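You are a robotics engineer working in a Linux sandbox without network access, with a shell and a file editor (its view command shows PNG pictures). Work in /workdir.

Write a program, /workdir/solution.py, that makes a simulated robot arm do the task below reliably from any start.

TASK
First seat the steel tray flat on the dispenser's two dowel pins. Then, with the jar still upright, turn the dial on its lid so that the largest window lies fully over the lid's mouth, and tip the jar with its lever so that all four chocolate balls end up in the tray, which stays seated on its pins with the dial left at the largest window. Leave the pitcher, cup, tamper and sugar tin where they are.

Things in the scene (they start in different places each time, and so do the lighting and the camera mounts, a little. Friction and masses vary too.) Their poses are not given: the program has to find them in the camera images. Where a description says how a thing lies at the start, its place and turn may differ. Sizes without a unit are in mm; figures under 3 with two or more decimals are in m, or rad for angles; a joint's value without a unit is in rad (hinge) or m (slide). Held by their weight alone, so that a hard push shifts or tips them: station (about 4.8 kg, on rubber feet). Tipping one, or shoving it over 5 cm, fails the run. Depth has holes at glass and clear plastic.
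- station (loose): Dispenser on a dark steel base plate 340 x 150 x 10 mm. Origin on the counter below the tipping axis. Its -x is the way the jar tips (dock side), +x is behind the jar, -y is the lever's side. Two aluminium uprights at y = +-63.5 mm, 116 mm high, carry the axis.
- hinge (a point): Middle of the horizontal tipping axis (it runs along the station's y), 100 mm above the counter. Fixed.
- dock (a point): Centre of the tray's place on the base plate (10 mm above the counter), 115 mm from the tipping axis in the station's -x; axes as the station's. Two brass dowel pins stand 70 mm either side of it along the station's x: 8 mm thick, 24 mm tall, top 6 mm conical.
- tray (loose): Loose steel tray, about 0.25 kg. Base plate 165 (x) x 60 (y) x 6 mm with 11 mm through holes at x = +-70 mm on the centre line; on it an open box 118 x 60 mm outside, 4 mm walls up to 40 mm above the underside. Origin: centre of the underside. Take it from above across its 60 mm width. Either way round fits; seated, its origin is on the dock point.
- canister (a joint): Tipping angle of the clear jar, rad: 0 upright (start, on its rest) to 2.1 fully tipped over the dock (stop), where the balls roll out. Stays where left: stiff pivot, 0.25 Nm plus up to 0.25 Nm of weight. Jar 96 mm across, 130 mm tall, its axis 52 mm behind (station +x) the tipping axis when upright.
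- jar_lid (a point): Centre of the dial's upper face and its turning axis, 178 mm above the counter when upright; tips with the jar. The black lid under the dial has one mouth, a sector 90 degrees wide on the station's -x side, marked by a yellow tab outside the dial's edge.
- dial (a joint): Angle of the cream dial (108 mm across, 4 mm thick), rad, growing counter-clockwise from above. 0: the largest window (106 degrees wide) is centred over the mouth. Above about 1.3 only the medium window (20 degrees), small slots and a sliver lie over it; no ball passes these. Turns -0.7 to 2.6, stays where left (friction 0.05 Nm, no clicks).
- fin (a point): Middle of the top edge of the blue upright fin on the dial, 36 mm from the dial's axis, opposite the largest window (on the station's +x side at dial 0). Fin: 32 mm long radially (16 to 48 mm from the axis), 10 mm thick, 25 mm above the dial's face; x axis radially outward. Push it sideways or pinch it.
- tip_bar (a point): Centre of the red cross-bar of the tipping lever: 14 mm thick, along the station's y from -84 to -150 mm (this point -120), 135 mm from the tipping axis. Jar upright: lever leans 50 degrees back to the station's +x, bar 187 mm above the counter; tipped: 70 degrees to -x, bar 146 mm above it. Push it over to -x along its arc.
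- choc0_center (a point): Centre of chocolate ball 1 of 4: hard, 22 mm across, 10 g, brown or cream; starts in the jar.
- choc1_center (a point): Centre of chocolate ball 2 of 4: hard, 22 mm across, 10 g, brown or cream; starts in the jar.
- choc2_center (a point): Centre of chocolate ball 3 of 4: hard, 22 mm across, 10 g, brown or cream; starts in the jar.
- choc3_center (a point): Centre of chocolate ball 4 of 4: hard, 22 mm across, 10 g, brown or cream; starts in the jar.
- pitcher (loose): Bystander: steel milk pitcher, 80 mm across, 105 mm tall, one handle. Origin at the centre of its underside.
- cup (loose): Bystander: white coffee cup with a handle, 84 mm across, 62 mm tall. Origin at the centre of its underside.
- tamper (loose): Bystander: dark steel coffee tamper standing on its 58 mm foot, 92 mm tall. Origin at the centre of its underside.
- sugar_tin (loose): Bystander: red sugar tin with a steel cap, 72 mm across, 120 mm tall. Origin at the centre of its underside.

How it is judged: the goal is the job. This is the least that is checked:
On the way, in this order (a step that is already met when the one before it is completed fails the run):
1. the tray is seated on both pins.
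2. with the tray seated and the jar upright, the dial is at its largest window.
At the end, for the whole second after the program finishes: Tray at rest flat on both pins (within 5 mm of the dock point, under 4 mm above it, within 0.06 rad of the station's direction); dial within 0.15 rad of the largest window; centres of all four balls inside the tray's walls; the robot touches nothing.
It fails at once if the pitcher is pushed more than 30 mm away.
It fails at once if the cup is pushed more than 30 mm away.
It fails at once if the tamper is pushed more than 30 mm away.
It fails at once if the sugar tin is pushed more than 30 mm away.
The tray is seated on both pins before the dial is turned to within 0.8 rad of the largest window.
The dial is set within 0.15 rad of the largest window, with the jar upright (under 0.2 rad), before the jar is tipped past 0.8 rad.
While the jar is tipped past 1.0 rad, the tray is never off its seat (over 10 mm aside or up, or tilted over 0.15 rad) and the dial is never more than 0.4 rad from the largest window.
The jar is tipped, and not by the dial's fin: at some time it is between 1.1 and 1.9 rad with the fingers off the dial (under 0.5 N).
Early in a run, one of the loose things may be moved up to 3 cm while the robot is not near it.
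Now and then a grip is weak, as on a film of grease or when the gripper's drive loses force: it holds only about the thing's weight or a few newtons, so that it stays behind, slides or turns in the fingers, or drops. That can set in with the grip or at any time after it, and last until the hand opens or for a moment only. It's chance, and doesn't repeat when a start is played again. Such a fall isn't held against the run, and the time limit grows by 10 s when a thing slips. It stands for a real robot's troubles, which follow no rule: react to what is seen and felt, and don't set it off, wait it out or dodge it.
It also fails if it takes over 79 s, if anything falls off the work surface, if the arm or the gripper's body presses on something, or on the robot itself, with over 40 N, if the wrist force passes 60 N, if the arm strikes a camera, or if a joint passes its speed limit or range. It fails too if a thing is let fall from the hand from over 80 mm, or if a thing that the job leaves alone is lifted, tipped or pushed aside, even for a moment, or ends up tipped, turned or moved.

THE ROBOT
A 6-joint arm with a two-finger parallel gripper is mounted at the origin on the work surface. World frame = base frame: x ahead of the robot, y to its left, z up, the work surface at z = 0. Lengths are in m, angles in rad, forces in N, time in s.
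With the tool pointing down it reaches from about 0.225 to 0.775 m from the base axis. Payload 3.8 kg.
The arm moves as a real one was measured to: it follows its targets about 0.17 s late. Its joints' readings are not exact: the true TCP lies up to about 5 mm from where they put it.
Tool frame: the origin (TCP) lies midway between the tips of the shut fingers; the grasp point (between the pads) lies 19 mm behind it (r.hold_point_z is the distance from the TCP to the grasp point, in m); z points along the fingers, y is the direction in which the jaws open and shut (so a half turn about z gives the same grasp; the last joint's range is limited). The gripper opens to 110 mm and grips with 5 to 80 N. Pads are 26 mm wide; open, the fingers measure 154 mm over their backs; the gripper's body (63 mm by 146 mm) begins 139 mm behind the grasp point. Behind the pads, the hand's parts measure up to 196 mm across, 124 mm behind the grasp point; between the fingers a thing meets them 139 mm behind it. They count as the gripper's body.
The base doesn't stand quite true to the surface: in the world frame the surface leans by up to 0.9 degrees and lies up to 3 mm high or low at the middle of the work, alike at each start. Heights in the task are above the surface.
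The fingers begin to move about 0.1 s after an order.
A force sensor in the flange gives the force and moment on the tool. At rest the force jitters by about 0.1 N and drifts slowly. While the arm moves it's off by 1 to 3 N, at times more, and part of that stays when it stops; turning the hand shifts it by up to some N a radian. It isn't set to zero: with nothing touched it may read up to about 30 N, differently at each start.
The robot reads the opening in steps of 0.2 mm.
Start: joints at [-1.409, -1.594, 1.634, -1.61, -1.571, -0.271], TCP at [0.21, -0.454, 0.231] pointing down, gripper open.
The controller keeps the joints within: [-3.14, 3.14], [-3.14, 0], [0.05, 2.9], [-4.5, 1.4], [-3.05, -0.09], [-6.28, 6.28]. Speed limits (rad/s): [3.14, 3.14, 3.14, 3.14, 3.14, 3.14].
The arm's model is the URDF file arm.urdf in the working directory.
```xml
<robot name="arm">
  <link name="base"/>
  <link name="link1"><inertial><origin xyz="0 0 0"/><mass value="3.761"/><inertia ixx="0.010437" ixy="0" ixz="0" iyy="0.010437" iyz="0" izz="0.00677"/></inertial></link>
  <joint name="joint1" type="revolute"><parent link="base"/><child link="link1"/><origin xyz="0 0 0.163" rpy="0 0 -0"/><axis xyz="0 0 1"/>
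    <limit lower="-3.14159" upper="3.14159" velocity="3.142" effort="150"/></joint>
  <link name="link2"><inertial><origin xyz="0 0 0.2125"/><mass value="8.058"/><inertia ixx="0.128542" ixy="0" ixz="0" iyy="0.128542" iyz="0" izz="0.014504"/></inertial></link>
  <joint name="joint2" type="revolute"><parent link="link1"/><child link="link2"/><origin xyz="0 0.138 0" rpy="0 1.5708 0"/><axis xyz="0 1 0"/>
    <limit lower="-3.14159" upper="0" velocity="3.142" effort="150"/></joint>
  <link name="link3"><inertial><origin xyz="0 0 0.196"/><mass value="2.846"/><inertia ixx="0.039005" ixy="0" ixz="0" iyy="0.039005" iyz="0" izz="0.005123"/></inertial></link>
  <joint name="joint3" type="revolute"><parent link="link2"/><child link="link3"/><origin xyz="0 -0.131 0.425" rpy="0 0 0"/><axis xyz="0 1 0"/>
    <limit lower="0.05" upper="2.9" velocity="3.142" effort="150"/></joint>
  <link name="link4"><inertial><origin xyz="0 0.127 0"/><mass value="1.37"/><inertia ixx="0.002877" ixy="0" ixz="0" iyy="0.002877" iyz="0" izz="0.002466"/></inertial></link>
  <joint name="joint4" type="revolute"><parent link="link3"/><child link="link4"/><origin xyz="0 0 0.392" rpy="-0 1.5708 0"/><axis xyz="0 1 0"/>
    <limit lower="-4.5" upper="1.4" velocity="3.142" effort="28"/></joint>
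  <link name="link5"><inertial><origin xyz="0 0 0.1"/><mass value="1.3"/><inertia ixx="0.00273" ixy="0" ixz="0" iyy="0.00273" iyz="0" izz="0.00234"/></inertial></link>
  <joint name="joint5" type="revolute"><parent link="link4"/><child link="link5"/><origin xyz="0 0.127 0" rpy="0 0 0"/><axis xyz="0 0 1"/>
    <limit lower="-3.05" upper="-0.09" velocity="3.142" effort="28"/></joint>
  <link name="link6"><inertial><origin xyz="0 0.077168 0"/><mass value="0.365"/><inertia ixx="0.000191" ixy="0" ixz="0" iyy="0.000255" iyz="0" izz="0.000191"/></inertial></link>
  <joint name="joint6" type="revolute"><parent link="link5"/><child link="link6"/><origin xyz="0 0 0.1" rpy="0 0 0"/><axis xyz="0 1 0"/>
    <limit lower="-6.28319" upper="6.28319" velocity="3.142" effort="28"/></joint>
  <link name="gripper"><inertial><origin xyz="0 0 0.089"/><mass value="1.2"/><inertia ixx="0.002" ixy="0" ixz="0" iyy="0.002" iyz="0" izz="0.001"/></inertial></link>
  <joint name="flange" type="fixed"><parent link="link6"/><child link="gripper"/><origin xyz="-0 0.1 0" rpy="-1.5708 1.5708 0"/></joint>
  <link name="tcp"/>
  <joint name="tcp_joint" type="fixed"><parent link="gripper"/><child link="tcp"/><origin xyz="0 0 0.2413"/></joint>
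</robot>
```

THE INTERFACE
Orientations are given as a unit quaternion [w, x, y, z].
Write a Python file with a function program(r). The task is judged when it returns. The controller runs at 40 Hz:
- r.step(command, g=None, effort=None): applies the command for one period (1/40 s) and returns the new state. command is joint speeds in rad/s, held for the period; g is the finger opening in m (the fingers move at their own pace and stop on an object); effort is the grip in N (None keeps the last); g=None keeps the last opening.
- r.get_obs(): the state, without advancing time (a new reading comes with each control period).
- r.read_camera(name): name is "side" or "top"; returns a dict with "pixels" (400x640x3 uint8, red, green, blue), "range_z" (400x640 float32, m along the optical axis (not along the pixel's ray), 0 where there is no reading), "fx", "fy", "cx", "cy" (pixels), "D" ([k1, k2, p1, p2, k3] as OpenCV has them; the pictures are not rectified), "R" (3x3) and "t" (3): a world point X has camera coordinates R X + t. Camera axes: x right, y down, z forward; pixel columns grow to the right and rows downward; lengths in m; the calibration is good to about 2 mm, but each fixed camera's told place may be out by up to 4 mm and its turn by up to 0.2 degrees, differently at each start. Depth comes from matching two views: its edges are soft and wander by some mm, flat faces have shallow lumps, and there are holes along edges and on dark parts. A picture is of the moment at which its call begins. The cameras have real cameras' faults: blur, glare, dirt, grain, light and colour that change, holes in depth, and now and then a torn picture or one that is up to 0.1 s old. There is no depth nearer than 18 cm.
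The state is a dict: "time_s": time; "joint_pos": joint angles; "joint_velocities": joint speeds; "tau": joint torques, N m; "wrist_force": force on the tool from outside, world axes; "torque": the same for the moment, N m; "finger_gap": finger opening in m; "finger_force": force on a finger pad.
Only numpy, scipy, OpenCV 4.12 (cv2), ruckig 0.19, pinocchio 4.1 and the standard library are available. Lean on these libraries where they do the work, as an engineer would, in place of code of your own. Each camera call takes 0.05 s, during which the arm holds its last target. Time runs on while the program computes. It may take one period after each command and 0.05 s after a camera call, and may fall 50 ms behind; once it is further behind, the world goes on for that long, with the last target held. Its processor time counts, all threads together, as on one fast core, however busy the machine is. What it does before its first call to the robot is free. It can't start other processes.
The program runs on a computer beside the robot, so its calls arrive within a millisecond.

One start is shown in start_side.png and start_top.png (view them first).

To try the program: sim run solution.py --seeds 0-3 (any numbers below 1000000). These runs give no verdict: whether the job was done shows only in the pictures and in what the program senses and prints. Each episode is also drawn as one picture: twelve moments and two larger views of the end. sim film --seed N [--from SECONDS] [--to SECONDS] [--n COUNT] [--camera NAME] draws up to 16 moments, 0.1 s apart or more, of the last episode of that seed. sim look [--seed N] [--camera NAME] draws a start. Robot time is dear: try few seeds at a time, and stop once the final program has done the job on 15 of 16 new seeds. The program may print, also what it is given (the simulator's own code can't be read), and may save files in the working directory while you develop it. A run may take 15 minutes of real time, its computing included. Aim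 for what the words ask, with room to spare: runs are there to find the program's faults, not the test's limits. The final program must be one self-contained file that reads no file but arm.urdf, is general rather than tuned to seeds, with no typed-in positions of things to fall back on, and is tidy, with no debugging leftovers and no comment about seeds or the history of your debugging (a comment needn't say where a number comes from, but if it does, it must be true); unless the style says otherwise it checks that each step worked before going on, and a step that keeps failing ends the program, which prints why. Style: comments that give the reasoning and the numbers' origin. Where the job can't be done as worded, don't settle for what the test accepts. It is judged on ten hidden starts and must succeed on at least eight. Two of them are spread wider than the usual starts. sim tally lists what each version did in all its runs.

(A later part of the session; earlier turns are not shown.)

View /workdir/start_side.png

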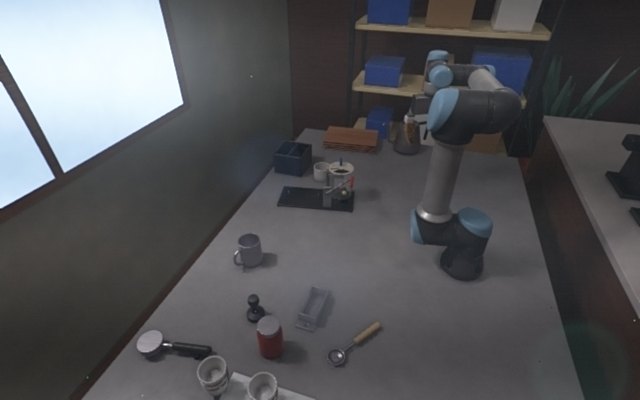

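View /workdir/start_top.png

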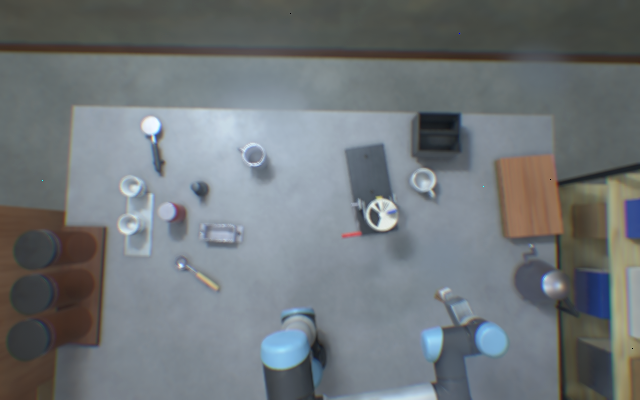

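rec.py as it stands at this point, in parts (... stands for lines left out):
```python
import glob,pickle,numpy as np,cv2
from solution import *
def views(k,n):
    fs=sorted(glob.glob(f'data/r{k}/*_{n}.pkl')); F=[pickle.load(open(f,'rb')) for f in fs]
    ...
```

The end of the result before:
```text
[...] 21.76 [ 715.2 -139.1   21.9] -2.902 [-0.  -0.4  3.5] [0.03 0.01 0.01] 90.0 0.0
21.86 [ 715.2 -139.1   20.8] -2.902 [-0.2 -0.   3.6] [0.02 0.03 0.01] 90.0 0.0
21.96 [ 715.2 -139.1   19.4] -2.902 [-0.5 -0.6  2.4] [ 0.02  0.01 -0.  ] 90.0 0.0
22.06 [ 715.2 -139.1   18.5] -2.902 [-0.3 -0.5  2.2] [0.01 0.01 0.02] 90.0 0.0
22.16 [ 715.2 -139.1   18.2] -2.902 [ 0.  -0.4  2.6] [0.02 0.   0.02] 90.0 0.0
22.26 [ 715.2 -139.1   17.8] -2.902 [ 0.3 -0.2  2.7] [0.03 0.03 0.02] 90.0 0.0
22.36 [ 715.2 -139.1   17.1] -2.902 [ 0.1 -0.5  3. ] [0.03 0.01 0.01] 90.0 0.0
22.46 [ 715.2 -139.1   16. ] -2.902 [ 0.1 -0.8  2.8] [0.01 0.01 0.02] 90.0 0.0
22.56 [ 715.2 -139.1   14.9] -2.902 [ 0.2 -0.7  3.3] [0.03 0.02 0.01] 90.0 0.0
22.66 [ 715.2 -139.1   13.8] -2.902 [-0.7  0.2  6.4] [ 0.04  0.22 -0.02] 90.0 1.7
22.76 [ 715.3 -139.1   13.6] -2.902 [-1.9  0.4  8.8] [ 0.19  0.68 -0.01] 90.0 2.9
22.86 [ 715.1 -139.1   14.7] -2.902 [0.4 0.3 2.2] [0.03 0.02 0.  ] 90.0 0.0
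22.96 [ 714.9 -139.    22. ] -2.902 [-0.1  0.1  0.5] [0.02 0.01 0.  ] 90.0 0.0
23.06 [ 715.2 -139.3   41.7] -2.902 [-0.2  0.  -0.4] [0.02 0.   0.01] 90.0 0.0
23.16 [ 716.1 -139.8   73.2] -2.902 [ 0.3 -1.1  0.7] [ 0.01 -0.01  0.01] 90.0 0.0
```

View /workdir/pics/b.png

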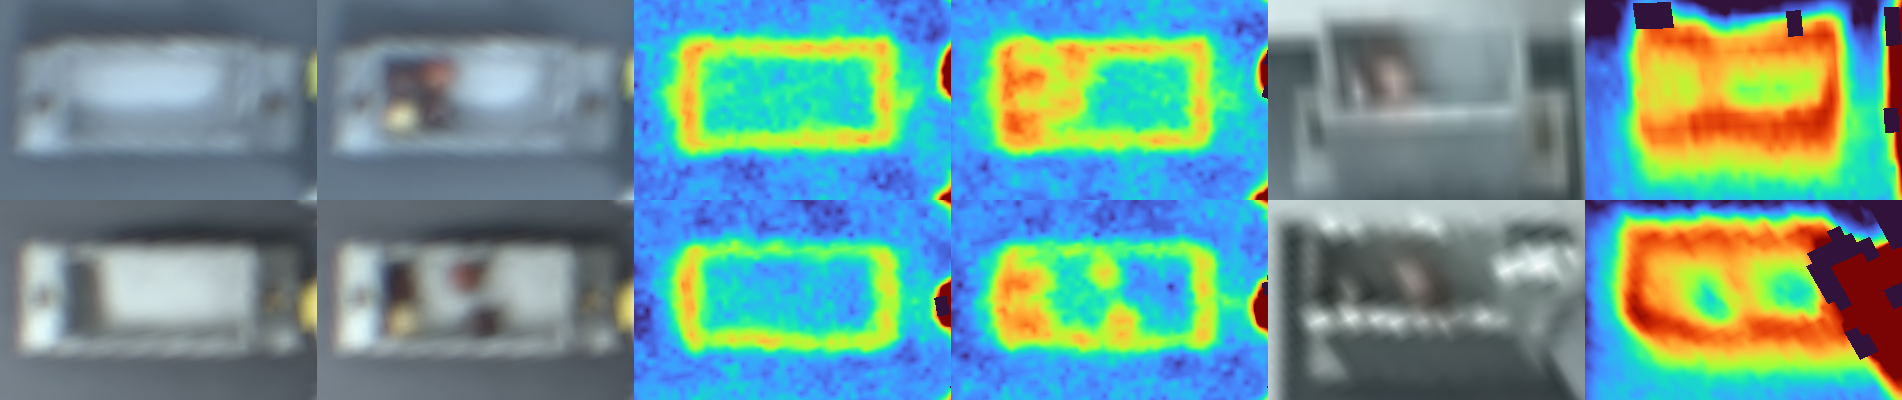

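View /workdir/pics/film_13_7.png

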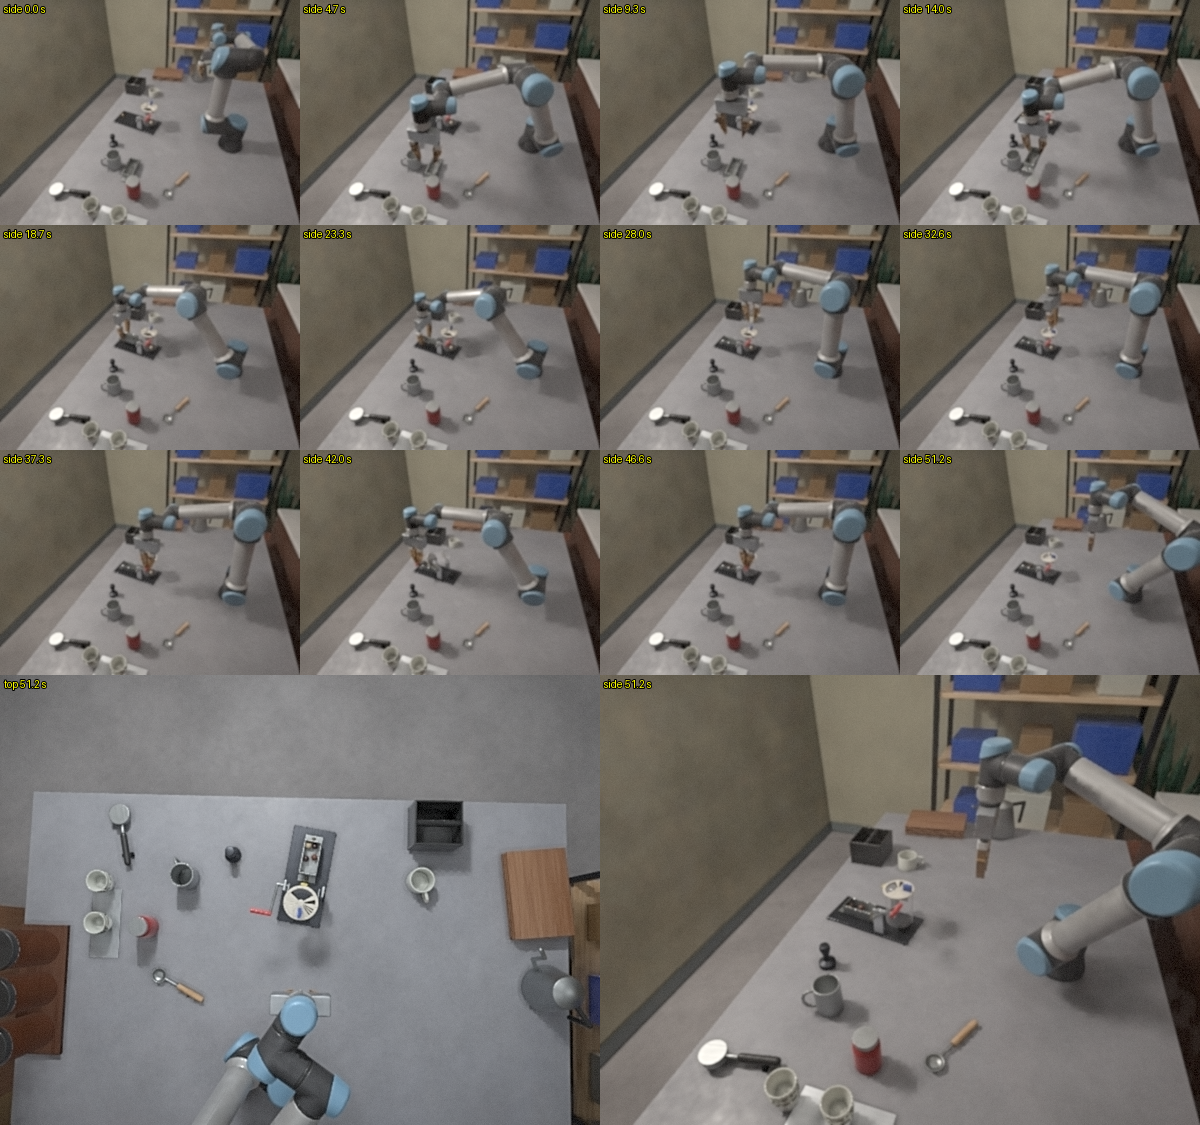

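```bash
cd /workdir; python3 - <<'E'
s=open('solution.py').read()
def rep(a,b):
    global s
    assert s.count(a)==1,(s.count(a),a)
    s=s.replace(a,b)
def between(a,b,new):
    global s
    i=s.index(a); j=s.index(b,i) if b else len(s)
    s=s[:i]+new+s[j:]

between('"""Seat the tray','from collections','''"""Seat the tray on the dispenser, open the dial and tip the balls into the tray.

After each of the three steps the arm parks and the cameras check the result. The jar is
stood up again at the end, because tipped it hides the tray and the balls cannot be counted.

Poses are 4x4 matrices in the counter frame: the robot's base frame, levelled so that the
counter is z = 0. Lengths are in m. Sizes come from the task's text unless a comment says
otherwise; limits and gains without a stated origin are choices, checked in trial runs.
"""
''')
rep("DT = 1 / 40\n","DT = 1 / 40\nTIME_LIMIT = 79.0\n")
rep("FIN_RADIUS, FIN_THICK, FIN_HEIGHT = 0.033, 0.010, 0.025","FIN_MIDDLE, FIN_THICK, FIN_HEIGHT = 0.032, 0.010, 0.025  # the fin runs from 16 to 48 mm")
rep("TRAY_WIDTH, TRAY_HEIGHT = 0.060, 0.040\n","TRAY_WIDTH, TRAY_HEIGHT = 0.060, 0.040\n")
rep("\n# Things are looked for","BALLS, BALL_RADIUS = 4, 0.011\n\n# Things are looked for")
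between("TRAVEL_HEIGHT =","\n\nclass Failed",'''TRAVEL_HEIGHT = 0.26  # over all things: bar and fin pass 243 mm when the jar is half tipped
TRAVEL_REACH = 0.78  # by the URDF, the upright hand reaches 0.80 m at that height
CARRY_HEIGHTS = (0.06, 0.15, 0.23)  # tray's underside: over the pins, the sugar tin, the fin
GRASP_HEIGHT = 0.018  # fingertips over the tray's underside; seen heights are out by up to 8 mm
TRAY_GRIP = 50  # N, so that pressing on one pin does not turn the tray between the pads
SLIPPED = "it slipped out of the fingers"
''')
rep('''def box_depth(''','''def jar_angle(view, station):
    """How far the jar is tipped: where along its arc the red bar is seen."""
    tips = np.arange(-0.2, TIP_STOP + 0.3, 0.01)
    along = np.outer(np.linspace(-0.02, 0.02, 9), (0, 1, 0))
    points = apply(station, [bar_centre(tip) + along for tip in tips])
    redness = view.sample(view.colour @ np.float32([1, -0.5, -0.5]), points).mean(1)
    redness -= np.median(redness)
    return np.clip(tips[np.convolve(redness, np.hanning(21), "same").argmax()], 0, TIP_STOP)


def box_depth(''')
between("def tray_is_seated","def obstacles",'''def tray_is_seated(views, stations):
    """A tray that missed a pin rests on its top: 12 mm up and tilted 0.17 rad, or 24 mm up."""
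    errors, qualities = [], []
    for view, station in zip(views, stations):
        dock = station @ pose(DOCK_X, 0, PLATE_Z)
        guesses = [dock @ pose(z=z, pitch=a)
                   for z, a in ((0, 0), (0.024, 0), (0.012, 0.17), (0.012, -0.17))]
        T, quality = fit_tray(view, guesses, (0, 1, 2, 4), station)
        offset = np.linalg.inv(dock) @ T
        dbg('seat', np.round([*offset[:3, 3], tilt_of(offset), quality], 4))
        if quality > 0.5:
            errors.append([*offset[:3, 3], tilt_of(offset)])
    if not errors:
        return False
    x, y, z, tilt = np.mean(errors, axis=0)
    return np.hypot(x, y) < 0.008 and z < 0.006 and tilt < 0.08


def count_balls(empty, now, station):
    """How many balls best explain what has risen in the tray between two top views.

    Touching balls blur into one lump, so sets of 0 to 4 are fitted, not peaks counted.
    """
    cell = 0.002
    x, y = np.mgrid[-36:37, -22:23] * cell
    rise = now.sample(np.nan_to_num(now.height - empty.height),
                      apply(station, np.dstack([DOCK_X + x, y, np.full_like(x, 0.030)])))
    # A ball's top over the tray's floor, blurred as the camera blurs it (a pixel is 3.8 mm).
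    r2 = BALL_RADIUS ** 2 - x ** 2 - y ** 2
    bump = cv2.GaussianBlur((r2 > 0) * (BALL_RADIUS + np.sqrt(np.abs(r2))), (0, 0), DEPTH_BLUR * 0.0038 / cell)
    spots = np.argwhere((np.abs(x) < 0.047) & (np.abs(y) < 0.019))  # inside the walls, with 3 mm to spare
    gain = cv2.filter2D(rise.astype(float), -1, bump, borderType=cv2.BORDER_CONSTANT)[tuple(spots.T)]
    own = cv2.filter2D(bump, -1, bump, borderType=cv2.BORDER_CONSTANT)
    apart = np.minimum(np.abs(spots[:, None] - spots), (36, 22))
    shared = own[36 + apart[..., 0], 22 + apart[..., 1]]
    # The squared error of a set, less a constant, is sum(shared) - 2 sum(gain). Minimise it by
    # moving one ball at a time to its best spot, from several starts.
    random, errors = np.random.default_rng(0), [0.0]
    for count in range(1, BALLS + 1):
        tries = []
        for chosen in random.integers(len(spots), size=(20, count)):
            for i in list(range(count)) * 5:
                chosen[i] = np.argmax(gain - shared[np.delete(chosen, i)].sum(0))
            tries.append(shared[np.ix_(chosen, chosen)].sum() - 2 * gain[chosen].sum())
        errors.append(min(tries))
    dbg('balls', np.round(-np.diff(errors) / own.max(), 2))
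    return int(np.argmin(errors))


def something_moved(before, now, hand):
    """Whether anything tall now stands where the earlier top view saw none, the arm aside."""
    p = now.camera.origin + now.camera.rays * now.depth[..., None]
    by_hand = np.hypot(p[..., 0] - hand[0, 3], p[..., 1] - hand[1, 3]) < 0.12
    arm = now.height > np.where(by_hand, hand[2, 3] - 0.03, 0.215)
    known = cv2.dilate(arm.astype(np.uint8), np.ones((11, 11), np.uint8))
    known |= cv2.dilate((~(before.height < 0.02)).astype(np.uint8), np.ones((3, 3), np.uint8))
    new = (now.height > 0.045) & (known == 0) & in_work_area(p) & (np.hypot(p[..., 0], p[..., 1]) > 0.3)
    dbg('new pixels', new.sum())
    return new.sum() > 12


''')
rep("    print('tray fits',","    dbg('tray fits',");rep("    print('grasp room',","    dbg('grasp room',")
rep("[round(f[1], 2) for f in fits]","[round(float(f[1]), 2) for f in fits]")
rep("""    yaws, found = np.radians(np.arange(0, 180, 6)), []
    score, T = match_outline(view, 0.032, (0.013, 0.045), rim_outline, 0.095, yaws)
    found.append(T)
""","""    yaws = np.radians(np.arange(0, 180, 6))
    # Blurred, the thin 40 mm rim shows only 15 to 35 mm high.
    found = [match_outline(view, 0.032, (0.013, 0.045), rim_outline, 0.095, yaws)[1]]
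""")
rep("""    def step(self, hand=None, gap=None, effort=None):
        speed = np.zeros(6) if hand is None else (self.solve(hand) - self.q) / DT
        speed /= max(1, np.abs(speed).max() / 2.6)  # a sixth under the joints' limit
        self.obs = self.r.step(speed, gap, effort)
        self.q += speed * DT
        self.loads.append(np.r_[self.obs["wrist_force"], self.obs["torque"]])
""","""    def step(self, hand=None, gap=None, effort=None):
        \"\"\"One period towards a pose; True if the joints' speed allowed all of it.\"\"\"
        speed = np.zeros(6) if hand is None else (self.solve(hand) - self.q) / DT
        excess = max(1, np.abs(speed).max() / 2.6)  # a sixth under the joints' limit
        self.obs = self.r.step(speed / excess, gap, effort)
        self.q += speed / excess * DT
        self.loads.append(np.r_[self.obs["wrist_force"], self.obs["torque"]])
        return excess == 1
""")
rep("""            self.step(path(done), gap)
            if stop and stop():
                return False
        return True
""","""            there = self.step(path(done), gap)
            if stop and stop():
                return False
        while not there:
            there = self.step(path(1.0))
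        return True
""")
between("    def rise(self):","class Lever",'''    def travel(self, hand, gap=None):
        """Go to the travel height over a pose, or as near as the arm reaches there."""
        xy = hand[:2, 3] * min(1, TRAVEL_REACH / np.hypot(*hand[:2, 3]))
        self.move(pose(*xy, TRAVEL_HEIGHT, yaw_of(hand)), gap=gap)

    def rise(self):
        """Draw the fingers straight out of whatever they are at, then go up."""
        now = self.target
        if np.hypot(*now[:2, 3]) > TRAVEL_REACH or tilt_of(now) > 0.05:
            self.move(pose(z=0.06) @ now, 0.3)
        if now[2, 3] < TRAVEL_HEIGHT:
            self.travel(now)


''')
between("class Lever",None,'''class Lever:
    """Works the tipping lever with the hand upright and the bar pinched lightly between the pads.

    A pad that only pushed would jam by friction near both ends, where the bar moves steeply.
    """

    def __init__(self, arm, station, tip):
        self.arm, self.station, self.tip = arm, station, tip
        across = pose(yaw=np.pi / 2)
        self.turn = across @ arm.half_turn(station @ across)
        self.radial, self.zero = 0.0, None

    def hand(self):
        # The bar rolls some 8 mm towards the fingertips over a swing and back, so take it deep.
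        return self.station @ pose(*bar_centre(self.tip, self.radial) - (0, 0, 0.024)) @ self.turn

    def force(self):
        """The force on the hand, in the station's axes."""
        return (self.arm.load()[:3] - self.zero) @ self.station[:3, :3]

    def holding(self):
        return abs(self.arm.gap - BAR_THICK) < 0.007

    def grasp(self):
        arm, hand = self.arm, self.hand()
        arm.travel(hand, gap=0.044)
        arm.move(pose(z=0.042) @ hand, 0.2)
        arm.wait(0.2)
        if not arm.lower(hand, 0.05, 6):
            return False
        arm.wait(0.2)
        self.zero = arm.load(4)[:3]
        # Close softly and give way to the pad that arrives first: that centres the hand.
        for t in np.arange(0, 2.5, DT):
            push = dead_band(self.force()[0], 1.0)
            self.station = self.station @ pose(np.clip(0.001 * push, -0.008, 0.008) * DT)
            arm.step(self.hand(), 0.0, 5)
            if t > 0.5 and arm.gap < BAR_THICK + 0.001 and abs(push) < 1.5:
                break
        arm.wait(0.1, effort=10)
        return self.holding()

    def swing(self, end):
        """Carry the bar along its arc to `end`, or to the stop if that is where `end` is."""
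        way, rate = np.sign(end - self.tip), 0.0
        overrun = 0.15 if end in (0, TIP_STOP) else 0  # our angle is rough: feel for a stop
        while (left := way * (end - self.tip)) > -overrun and self.holding():
            lean = LEVER_LEAN - self.tip
            fx, _, fz = self.force()
            outward = fx * np.sin(lean) + fz * np.cos(lean)
            against = way * (fx * np.cos(lean) - fz * np.sin(lean))
            # The pivot takes under 4 N at the bar; well over that is a stop or a blockage.
            if against > (8 if left < 0.2 else 20):
                self.arm.halt()
                self.tip -= way * rate * 0.17  # the lag that halting dropped
                break
            # Slow down before the jar is level, so that the balls leave gently, and again for a stop.
            pouring = np.interp(self.tip, (1.2, 1.5), (0.9, 0.3)) if way > 0 else 0.9
            rate = min(rate + 1.5 * DT, pouring, np.interp(left + 0.15 - overrun, (0.08, 0.4), (0.09, 0.9)))
            self.tip += way * rate * DT
            # Give way along the lever, so that an error in the arc does not push the station.
            self.radial = np.clip(self.radial + 0.0008 * dead_band(outward, 2) * DT, -0.012, 0.012)
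            self.arm.step(self.hand())
        dbg('t %.1f' % self.arm.obs['time_s'], 'tip %.3f radial %.4f' % (self.tip, self.radial), self.arm.gap)
        return self.holding() and left < 0.2


# --------------------------------------------------------------------------- the job

class Job:
    def __init__(self, r):
        self.r, self.arm = r, Arm(r)
        self.cameras = {}
        self.top = self.side = None  # the views of the last survey
        self.station = self.station_side = None  # as each camera sees it
        self.felt_y = 0.0  # where the hand felt the station, less where the top camera saw it

    def time_left(self):
        return TIME_LIMIT - self.r.get_obs()["time_s"]

    def view(self, name, count):
        frames = [self.r.read_camera(name) for _ in range(count)]
        if name not in self.cameras:
            self.cameras[name] = Camera(frames)
        return View(self.cameras[name], frames)

    def survey(self, frames=6, upright=True):
        """Park where the arm hides nothing, take both views and find the station."""
        arm, parked = self.arm, pose(*LOOK)
        arm.rise()
        arm.move(parked @ arm.half_turn(parked))
        arm.wait(0.1)
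        for _ in range(3):
            first = not self.cameras
            self.side, self.top = self.view("side", 3), self.view("top", frames)
            if first:
                arm.counter = counter_pose(np.mean([c.plane for c in self.cameras.values()], axis=0))
            station = (find_station if upright else fit_station)(self.top, self.station)
            if station is not None:
                side = fit_station(self.side, station)
                self.station, self.station_side = station, station if side is None else side
                dbg('t %.1f' % self.arm.obs['time_s'], 'station', np.round(station[:2, 3], 4), round(yaw_of(station), 4), 'side-top', np.round((self.station_side - station)[:2, 3], 4), 'dial %.2f jar %.2f' % (dial_angle(self.top, station), jar_angle(self.top, station)))
                return
        raise Failed("the station is not to be seen")

    def seated(self):
        return tray_is_seated((self.top, self.side), (self.station, self.station_side))

    def felt_station(self):
        return self.station @ pose(y=self.felt_y)

    def to_side(self):
        """From where the top camera puts a thing to where the side camera puts it."""
        return pose(*(self.station_side - self.station)[:3, 3])

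    # ---- the tray

    def seat_tray(self):
        self.survey()
        for attempt in range(6):
            # A scene that keeps seeming to change is more likely a poor view: go on by feel.
            trouble = self.pick_and_place(look_again=attempt < 2)
            self.survey()
            if self.seated():
                return
            print("The tray is not seated yet:", trouble or "the cameras do not see it on its pins")
        raise Failed("the tray could not be seated")

    def pick_and_place(self, look_again):
        """One try at seating. Returns what went wrong, if anything; ends with the hand open."""
        arm = self.arm
        tray = find_tray(self.top, self.station)
        if tray is None:
            return "it is not to be seen the right way up"
        points = obstacles(self.top, tray)
        hand, gap = plan_grasp(tray, points)
        hand = hand @ arm.half_turn(hand)
        # The tray waits beside the pins, where a fall would leave it flat, and clear of the jar.
        path = plan_carry(tray, self.station @ pose(DOCK_X - 0.020, -0.042), points)
        arm.travel(hand, gap)
        arm.move(pose(z=0.11) @ hand, 0.4)
        if look_again and self.scene_changed(tray):
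            return "something was moved"
        trouble = self.pick(hand, gap)
        if not trouble:
            # Closing centres the tray between the pads and squares it to them.
            held = np.linalg.inv(hand) @ tray
            square = np.round(yaw_of(held) / np.pi) * np.pi
            held = pose(held[0, 3], 0, held[2, 3], square, np.arcsin(-held[2, 0]))
            way = [T @ np.linalg.inv(held) for T in path]
            trouble = self.carry(way) or self.place(held)
            if trouble and not self.lost():
                # Let go on the pins' tops it would roll over: take it back and start afresh.
                self.carry(way[::-1])
                arm.lower(hand, 0.03, 6)
        arm.wait(0.3, gap=gap)
        if not trouble and tilt_of(arm.target) < 0.1:
            self.touch_plate()
        return trouble

    def scene_changed(self, tray):
        """Look again just before grasping, since things may have been moved after the survey."""
        self.arm.wait(0.2)
        side, top, hand = self.view("side", 3), self.view("top", 2), self.arm.target
        # The arm hides the tray from above. Comparing two side views cancels that camera's error.
        before, quality = fit_tray(self.side, [self.to_side() @ tray], (0, 1, 3), self.station_side)
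        now, quality_now = fit_tray(side, [before], (0, 1, 3), self.station_side, hand)
        moved = np.linalg.inv(before) @ now
        dbg('t %.1f' % self.arm.obs['time_s'], 'hover %.2f %.2f' % (quality, quality_now), np.round(moved[:2, 3], 4), round(yaw_of(moved), 3))
        return (something_moved(self.top, top, hand) or quality_now < quality - 0.3
                or np.linalg.norm(moved[:2, 3]) > 0.005 or abs(yaw_of(moved)) > 0.1)

    def pick(self, hand, gap):
        arm = self.arm
        arm.move(pose(z=0.040) @ hand, 0.25)
        arm.wait(0.15)
        if not arm.lower(hand, 0.035, 6):
            return "a finger met something on the way down"
        for _ in range(2):
            arm.wait(0.4, gap=0.0, effort=10)  # gently first: one pad arrives early and drags the tray
            arm.wait(0.3, effort=TRAY_GRIP)
            dbg('t %.1f' % arm.obs['time_s'], 'grip %.4f %.1f' % (arm.gap, arm.obs['finger_force']))
            if self.lost():
                break
            if arm.obs["finger_force"] > 0.6 * TRAY_GRIP:
                return None
            arm.wait(0.3, gap=gap)
        return "the fingers did not get a firm hold of it"

    def lost(self):
        return abs(self.arm.gap - TRAY_WIDTH) > 0.007

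    def carry(self, way):
        """Lift to the first hand pose and follow the rest."""
        for i, hand in enumerate(way):
            if not self.arm.move(hand, 0.3 if i else 0.12, 1.5, stop=self.lost):
                return SLIPPED
        return None

    def place(self, held):
        """Line the tray up with the pins by the side camera, then put it down by feel."""
        arm, waiting = self.arm, self.arm.target
        for _ in range(2):
            arm.move(waiting, 0.15)
            arm.wait(0.35)
            seat, station = self.aim(held)
            trouble = SLIPPED if self.lost() else self.insert(seat)
            if not trouble:
                self.felt_y = apply(np.linalg.inv(station), arm.actual[:3, 3])[1]
                dbg('t %.1f' % arm.obs['time_s'], 'seated', np.round(apply(np.linalg.inv(seat), arm.actual[:3, 3]), 4), 'felt_y', round(self.felt_y, 4))
            if not trouble or self.lost():
                break
        return trouble

    def aim(self, held):
        """The hand pose that seats the tray as it now lies in the hand, and the station's pose.

        Cameras and joints together are out by about 10 mm, twice what the pins' cones catch.
        Seeing the tray and the station in one picture removes nearly all of that.
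        """
        view, hand = self.view("side", 5), self.arm.target
        station = find_station(view, self.station_side)
        if station is None:
            station = self.station_side
        seen_hand = self.to_side() @ hand
        expected = seen_hand @ held

        def fit(offsets, free):
            return fit_tray(view, [expected @ pose(*o) for o in offsets], free, station, seen_hand)

        tray, quality = fit(product((0, -0.007, 0.007), repeat=2), (0, 1, 2, 4))
        if quality < 0.8:  # it may have slid or turned between the pads
            slid = product(np.arange(-4, 5) * 0.008, (0, -0.007, 0.007))
            sagged = product((0, -0.009, 0.009), [0], (0, -0.007, -0.014), [0], np.arange(-5, 6) * 0.1)
            tray, quality = fit([*slid, *sagged], (0, 1, 2, 4))
        slip = np.linalg.inv(expected) @ tray
        dbg('t %.1f' % self.arm.obs['time_s'], 'in hand %.2f' % quality, np.round(slip[:3, 3], 4), round(slip[0, 2], 3), 'station moved', np.round((station - self.station_side)[:2, 3], 4), round(wrap(yaw_of(station) - yaw_of(self.station_side)), 4))
        if quality < 0.5:
            tray = expected
        elif abs(slip[2, 3]) < 0.004 and tilt_of(slip) < 0.06:
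            # No slip: height and tilt are known better than the camera can tell, which steadies y.
            tray = fit([slip[:2, 3]], (0, 1))[0]
        # The top camera's yaw is the better one; the side camera only adds a real change in it.
        turned = wrap(yaw_of(station) - yaw_of(self.station_side))
        yaw = yaw_of(self.station) + (turned if abs(turned) > 0.015 else 0)
        dock = pose(*apply(station, [DOCK_X, 0, PLATE_Z]), yaw_of(tray) + wrap(yaw - yaw_of(tray), np.pi))
        # Move the hand as the tray must move. The tray turns about a point near the hand, so
        # the error in where the camera puts the hand hardly enters.
        back = np.linalg.inv(self.to_side())
        return back @ dock @ np.linalg.inv(tray) @ seen_hand, pose(*(back @ station)[:3, 3], yaw)

    def insert(self, seat):
        """Press the tray down onto the pins; where it lands on their tops, try 4.5 mm aside."""
        arm = self.arm
        above = PIN_TOP - PLATE_Z + 0.006
        arm.move(pose(z=above + 0.012) @ seat, 0.15, stop=self.lost)
        # The cones catch about 4 mm, so a ring of six at 4.5 mm covers errors up to 7 mm.
        ring = [(0.0045 * np.sin(a), 0.0045 * np.cos(a)) for a in np.radians((0, 180, 60, 240, 120, 300))]
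        for x, y in [(0, 0), *ring]:
            arm.move(pose(z=above) @ seat @ pose(x, y), 0.06, stop=self.lost)
            arm.wait(0.2)
            height = self.press_down(seat[2, 3])
            dbg('t %.1f' % arm.obs['time_s'], 'press %.4f %.4f %.4f' % (x, y, height))
            if self.lost():
                return SLIPPED
            if height < 0.009:  # the cones end 18 mm up
                return None
            arm.move(pose(z=above - height) @ arm.actual, 0.06)
        return "its holes did not find the pins"

    def press_down(self, seat_z):
        """Sink until something holds about 10 N, giving way sideways; returns the height left.

        A fingertip on the counter measured 13 N/mm and the arm lags 0.17 s, so the loop stays
        calm up to about 0.4 mm/s per N. Sideways the hand is softer and takes a higher gain.
        """
        arm = self.arm
        zero, hand = arm.load(4), arm.target
        heights, touching = deque(maxlen=12), False
        for _ in range(round(6 / DT)):
            load, height = arm.load() - zero, arm.actual[2, 3] - seat_z
            heights.append(height)
            stalled = len(heights) == heights.maxlen and heights[0] - height < 0.0003 and load[2] > 7
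            if stalled or height < -0.006 or self.lost():
                break
            if load[2] > 4 and not touching:
                hand[2, 3] = seat_z + height - 0.0005  # drop the lag
            touching = load[2] > (2.5 if touching else 4)
            free_speed = 0.020 if 0.008 < height < 0.016 else 0.011  # faster along the pins' shanks
            down = 0.0004 * (11 - load[2]) if touching else free_speed
            aside = np.clip(0.001 * dead_band(load[:2], 0.6), -0.006, 0.006)
            turn = 0.04 * dead_band(load[5], 0.05)
            hand = pose(*aside * DT, -down * DT) @ hand @ pose(yaw=turn * DT)
            arm.step(hand)
        return height

    def touch_plate(self):
        """Find the plate's true height with the open fingers; the fin leaves little room for error."""
        arm = self.arm
        if not arm.lower(pose(z=-0.032) @ arm.target, 0.012, 3):
            error = arm.actual[2, 3] - PLATE_Z
            dbg('t %.1f' % arm.obs['time_s'], 'plate %.4f' % error)
            if abs(error) < 0.013:  # more than that, and it was not the plate that was touched
                arm.counter = arm.counter @ pose(z=error)

    # ---- the dial

    def set_dial(self):
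        """The window is 16 degrees wider than the mouth: 0.14 rad each way. Accept half of that."""
        end = 0.0
        for attempt in range(4):
            angle = dial_angle(self.top, self.station)
            if abs(angle) < 0.07:
                return
            if attempt == 3:
                raise Failed(f"the dial stays {angle:.2f} rad from its largest window")
            if attempt and abs(angle) < 0.25:
                end -= angle  # the last push ended this far out, so the next one would too
            self.push_fin(angle, end)
            self.survey(frames=8)

    def push_fin(self, start, end):
        """Straddle the fin and sweep it round with one pad.

        A pinch would fight the dial's axis over any error in its place; a push cannot.
        """
        arm, gap = self.arm, 0.036
        centre = self.felt_station() @ pose(DIAL_X, 0, DIAL_Z + 0.009)
        lead = np.sign(end - start) * (gap - FIN_THICK) / 2  # puts the trailing pad on the fin's face
        flip = arm.half_turn(centre @ pose(yaw=start))

        def hand(angle, aside):
            return centre @ pose(yaw=angle) @ pose(FIN_MIDDLE, aside) @ flip

        arm.travel(hand(start, 0), gap)
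        arm.move(pose(z=0.028) @ hand(start, 0), 0.2)
        arm.wait(0.2)
        if not arm.lower(hand(start, 0), 0.035, 6):
            return
        zero = arm.load(4)[:3]
        # The dial needs under 2 N and turning the hand shifts the sensor by some N a radian.
        if arm.follow(lambda s: hand(start + s * (end - start), lead * min(1, 2 * s)),
                      max(abs(end - start) / 1.1, 0.8),
                      stop=lambda: np.linalg.norm(arm.load()[:3] - zero) > 30):
            arm.wait(0.25)
            arm.move(hand(end, lead / 2), 0.1)
        else:
            arm.halt()

    # ---- the jar

    def pour(self):
        """Tip the jar and stand it up again, until all the balls are seen in the tray."""
        empty, tip, balls = self.top, 0.0, None
        for attempt in range(4):
            if tip < 0.2:
                self.check_setup()
            lever = Lever(self.arm, self.felt_station(), tip)
            tipped = lever.grasp() and lever.swing(TIP_STOP)
            if tipped:
                self.arm.wait(1.2)
                if balls is not None:  # some stayed in last time: rock them loose
                    tipped = lever.swing(1.6) and lever.swing(TIP_STOP)
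                    self.arm.wait(1.0)
            # Standing the jar up and counting takes 7 s; the pouring itself matters more.
            out_of_time = tipped and self.time_left() < 10
            if tipped and not out_of_time:
                lever.swing(0.0)
            self.arm.wait(0.3, gap=0.044)
            if out_of_time:
                self.arm.rise()
                raise Failed("the jar is tipped, but there is no time left to count the balls")
            self.survey(frames=8, upright=False)
            tip = jar_angle(self.top, self.station)
            if tip < 0.2:
                balls = count_balls(empty, self.top, self.station)
                if balls == BALLS:
                    self.check_setup()
                    return
                print(f"{balls} of {BALLS} balls are seen in the tray")
            else:
                print(f"The bar was lost with the jar at {tip:.1f} rad")
            if tipped and self.time_left() < 18:
                raise Failed("the jar was tipped, but there is no time left to do it again")
        raise Failed("not all the balls came into the tray")

    def check_setup(self):
        if not self.seated():
            raise Failed("the tray has left its seat")
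        if abs(dial_angle(self.top, self.station)) > 0.14:
            raise Failed("the dial has left its largest window")


def program(r):
    job = Job(r)
    try:
        job.seat_tray()
        job.set_dial()
        job.pour()
        print("Done: the tray is seated, the dial is open and four balls are in the tray.")
    except Failed as reason:
        print("Stopped:", reason)
''')
rep("""    errors, qualities = [], []""","    errors = []")
rep('''        return self.obs["finger_gap"]''','''        return self.obs["finger_gap"]''')
rep("""                return [pose(x, y, z, yaw) for x, y, _, yaw in path]""","""                way = [pose(x, y, z, yaw) for x, y, _, yaw in path]
                return way if z == CARRY_HEIGHTS[0] else way + [pose(z=CARRY_HEIGHTS[0] - z) @ way[-1]]""")
rep("class Failed(","dbg = print\n\n\nclass Failed(")
open('work.py','w').write(s)
E
sed -i "s/solution.py/work.py/g" dev.py; sed -i 's/from solution/from work/' rec.py
cat > v10.py <<'E'
from rec import *
import sys,time
for k in sys.argv[1:]:
  T=views(k,'top'); S=find_station(T[-1][1]); t=time.process_time()
  print(count_balls(T[-2][1],T[-1][1],S),time.process_time()-t,count_balls(T[-3][1],T[-2][1],S),jar_angle(T[-1][1],S))
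E
python3 v10.py 13140 24526; sim run dev.py --seeds 2-5
```

```text
balls [1.5  1.32 1.1  0.75]
balls [-0.3  -0.77 -0.84 -0.91]
4 0.07229137399999996 0 1.6653345369377348e-16
balls [1.42 1.1  0.96 0.91]
balls [-0.8  -0.84 -1.02 -1.16]
4 0.04438159499999994 0 0.020000000000000184
seed 2: ran (52.78 s, 1.16 s of it while the program computed)
  peaks (forces smoothed over 0.04 s; joint_speed as a share of its limit): {'wrist_N': 13.77, 'joint_speed': 0.76}
  printed:
    t 1.7 station [ 0.525  -0.1303] 2.9275 side-top [0.0021 0.0112] dial 1.77 jar 0.03
    tray fits [0.82] [5.696e-01 2.830e-01 3.000e-04] [0.009 0.005 2.611]
    grasp room 0.015 0.09 [0.    0.    0.018]
    t 4.7 hover 0.88 0.87 [-0.0076 -0.0165] 0.004
    new pixels 0
    t 6.8 station [ 0.5249 -0.1306] 2.9296 side-top [0.0021 0.0115] dial 1.76 jar 0.03
    seat [-0.0173  0.0019 -0.0321  0.3601  0.1009]
    seat [-0.0348  0.036  -0.034   0.061  -0.0766]
    The tray is not seated yet: something was moved
    tray fits [0.83] [ 0.5837  0.2938 -0.0009] [ 0.033 -0.015  2.599]
    grasp room 0.015 0.09 [0.    0.    0.018]
    t 9.9 hover 0.89 0.90 [-0.0003 -0.0002] 0.013
    new pixels 0
    t 13.1 grip 0.0578 50.0
    t 18.0 in hand 0.93 [0.0018 0.002  0.0018] -0.004 station moved [ 0.0004 -0.0004] 0.0007
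    t 22.6 press 0.0000 0.0000 0.0003
    t 22.6 seated [ 0.0006 -0.0003  0.0003] felt_y -0.0016
    t 24.7 plate 0.0011
    t 26.7 station [ 0.5251 -0.1302] 2.9289 side-top [0.002  0.0114] dial 1.77 jar 0.03
    seat [-0.0014 -0.002   0.0015  0.0129  0.8095]
    seat [-2.800e-03  1.600e-03  1.000e-04  6.500e-03  6.808e-01]
    t 34.3 station [ 0.5251 -0.13  ] 2.9291 side-top [0.002  0.0112] dial -0.05 jar 0.03
    seat [-7.000e-04 -1.700e-03  1.400e-03  5.200e-03  8.191e-01]
    seat [-2.200e-03  1.100e-03  1.000e-04  1.800e-02  6.431e-01]
    t 43.7 tip 2.066 radial 0.0029 0.0118
    t 48.5 tip 0.045 radial 0.0063 0.0118
    t 50.7 station [ 0.5252 -0.1304] 2.9291 side-top [0.0021 0.0118] dial -0.07 jar 0.03
    balls [1.78 1.19 1.04 0.74]
    seat [ 1.000e-04 -2.000e-03  3.700e-03  2.860e-02  7.213e-01]
    seat [-0.      0.0011  0.0009  0.0226  0.6644]
    Done: the tray is seated, the dial is open and four balls are in the tray.
    rec 3690 end 50.7417
seed 3: ran (52.32 s, 0.99 s of it while the program computed)
  peaks (forces smoothed over 0.04 s; joint_speed as a share of its limit): {'wrist_N': 14.53, 'joint_speed': 0.82}
  printed:
    t 1.7 station [ 0.5574 -0.1206] -3.0944 side-top [0.0001 0.0017] dial 1.43 jar 0.03
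    tray fits [0.8] [0.5085 0.3194 0.0006] [-0.029 -0.025  1.805]
    grasp room 0.015 0.09 [-0.    -0.     0.018]
    t 4.6 hover 0.87 0.66 [-0.0158 -0.0093] 0.065
    new pixels 0
    t 6.8 station [ 0.5574 -0.1205] -3.0952 side-top [0.0001 0.0015] dial 1.43 jar 0.03
    seat [-0.0122  0.0041 -0.0357  0.0311 -0.0862]
    seat [-0.0267  0.0327 -0.0321  0.1372  0.5527]
    The tray is not seated yet: something was moved
    tray fits [0.77] [0.53   0.3112 0.0008] [-0.058 -0.006  1.812]
    grasp room 0.015 0.09 [0.    0.    0.018]
    t 9.6 hover 0.88 0.89 [0.0001 0.0004] -0.005
    new pixels 0
    t 12.9 grip 0.0592 10.7
    t 13.9 grip 0.0570 50.0
    t 17.4 in hand 0.96 [0.0065 0.0053 0.0017] -0.018 station moved [ 0.0004 -0.0006] 0.0047
    t 22.8 press 0.0000 0.0000 -0.0008
    t 22.8 seated [-0.      0.0025 -0.0008] felt_y -0.0055
    t 24.8 plate -0.0006
    t 26.9 station [ 0.5574 -0.1204] -3.095 side-top [-0.      0.0013] dial 1.42 jar 0.03
    seat [ 7.000e-04 -3.000e-04 -5.000e-04  3.100e-02  7.786e-01]
    seat [-0.0012  0.0011  0.0015  0.0332  0.8799]
    t 34.2 station [ 0.5574 -0.1204] -3.0954 side-top [0.     0.0012] dial -0.04 jar 0.03
    seat [ 0.0019 -0.0008 -0.0008  0.0409  0.792 ]
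    seat [-0.001   0.0011  0.0016  0.0382  0.8972]
    t 43.4 tip 2.048 radial 0.0033 0.0114
    t 48.2 tip 0.046 radial 0.0077 0.0114
    t 50.3 station [ 0.5572 -0.1205] -3.0949 side-top [0.0003 0.0015] dial -0.05 jar 0.04
    balls [1.45 1.22 0.83 0.53]
    seat [ 0.0023 -0.0009  0.0016  0.0088  0.7199]
    seat [-4.000e-04  4.000e-04  2.100e-03  3.370e-02  8.696e-01]
    Done: the tray is seated, the dial is open and four balls are in the tray.
    rec 40367 end 50.2833
seed 4: ran (49.68 s, 1.0 s of it while the program computed)
  peaks (forces smoothed over 0.04 s; joint_speed as a share of its limit): {'wrist_N': 14.02, 'joint_speed': 0.8}
  printed:
    t 1.7 station [ 0.5229 -0.0851] 2.9033 side-top [0.0035 0.0014] dial 2.07 jar 0.00
    tray fits [0.82] [ 0.6067  0.2096 -0.0012] [-0.006  0.012  2.488]
    grasp room 0.015 0.09 [-0.     0.     0.018]
    t 4.6 hover 0.90 0.83 [-0.0194 -0.0045] 0.016
    new pixels 0
    t 6.7 station [ 0.5229 -0.0851] 2.9036 side-top [0.0035 0.0014] dial 2.07 jar 0.00
    seat [-0.0243  0.0013 -0.031   0.3802  0.1875]
    seat [-0.0212  0.0317 -0.0344  0.0189 -1.5446]
    The tray is not seated yet: something was moved
    tray fits [0.84] [ 6.253e-01  2.014e-01 -3.000e-04] [0.004 0.007 2.484]
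    grasp room 0.015 0.09 [0.    0.    0.018]
    t 9.6 hover 0.89 0.89 [-0.0007 -0.0002] 0.002
    new pixels 0
    t 12.8 grip 0.0580 49.8
    t 15.8 in hand 0.95 [0.0014 0.0025 0.    ] 0.001 station moved [ 0.     -0.0002] 0.0002
    t 20.4 press 0.0000 0.0000 0.0006
    t 20.4 seated [0.0006 0.0004 0.0006] felt_y -0.0029
    t 21.8 plate 0.0083
    t 23.9 station [ 0.5228 -0.0851] 2.9035 side-top [0.0036 0.0012] dial 2.08 jar 0.00
    seat [-1.00e-04 -3.00e-04  9.00e-04  3.14e-02  8.06e-01]
    seat [0.0008 0.0007 0.0011 0.012  0.646 ]
    t 31.5 station [ 0.5227 -0.085 ] 2.9033 side-top [0.0037 0.0012] dial 0.01 jar 0.00
    seat [-9.000e-04 -2.000e-04  1.000e-03  1.490e-02  8.161e-01]
    seat [6.000e-04 7.000e-04 1.100e-03 1.010e-02 6.676e-01]
    t 40.6 tip 2.050 radial 0.0035 0.0118
    t 45.4 tip 0.046 radial 0.0074 0.0118
    t 47.6 station [ 0.5227 -0.0851] 2.9027 side-top [0.0037 0.0015] dial 0.00 jar 0.00
    balls [1.47 0.86 0.69 0.51]
    seat [1.000e-04 0.000e+00 2.700e-03 4.010e-02 7.319e-01]
    seat [0.0019 0.0006 0.0009 0.0221 0.5977]
    Done: the tray is seated, the dial is open and four balls are in the tray.
    rec 100768 end 47.65
seed 5: ran (46.24 s, 0.74 s of it while the program computed)
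  peaks (forces smoothed over 0.04 s; joint_speed as a share of its limit): {'wrist_N': 14.31, 'joint_speed': 0.66}
  printed:
    t 1.7 station [ 0.5536 -0.2431] 3.0172 side-top [ 0.0026 -0.0005] dial 1.97 jar 0.00
    tray fits [0.79, 0.23, 0.35, 0.42] [ 0.5538  0.2042 -0.0019] [-0.054 -0.008  1.387]
    grasp room 0.015 0.09 [0.    0.    0.018]
    t 4.7 hover 0.89 0.91 [-0.0017  0.0003] 0.008
    new pixels 0
    t 8.0 grip 0.0582 49.7
    t 11.6 in hand 0.94 [-0.0023 -0.0011 -0.0012] 0.024 station moved [ 0.0005 -0.0008] -0.001
    t 16.5 press 0.0000 0.0000 0.0015
    t 16.5 seated [ 0.     -0.0013  0.0015] felt_y -0.002
    t 18.2 plate 0.0058
    t 20.4 station [ 0.5536 -0.2429] 3.017 side-top [ 0.0026 -0.0007] dial 1.96 jar 0.00
    seat [ 4.00e-04  9.00e-04 -9.00e-04  1.55e-02  7.83e-01]
    seat [0.0014 0.0017 0.0009 0.0026 0.7641]
    t 28.1 station [ 0.5536 -0.2429] 3.017 side-top [ 0.0025 -0.0007] dial -0.03 jar 0.00
    seat [ 1.000e-04  5.000e-04 -9.000e-04  2.580e-02  7.763e-01]
    seat [0.002  0.0009 0.0011 0.0047 0.7798]
    t 37.3 tip 2.050 radial 0.0031 0.0118
    t 42.1 tip 0.046 radial 0.0073 0.0118
    t 44.2 station [ 0.5537 -0.2429] 3.0167 side-top [ 0.0025 -0.0007] dial -0.02 jar 0.00
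    balls [1.42 1.27 1.18 1.02]
    seat [3.000e-04 4.000e-04 2.300e-03 1.010e-02 7.598e-01]
    seat [0.0017 0.001  0.0014 0.0052 0.7779]
    Done: the tray is seated, the dial is open and four balls are in the tray.
    rec 18675 end 44.225
seed 2 drawn, picture: /workdir/pics/film_17_2.png
seed 3 drawn, picture: /workdir/pics/film_17_3.png
seed 4 drawn, picture: /workdir/pics/film_17_4.png
seed 5 drawn, picture: /workdir/pics/film_17_5.png
4 run
```

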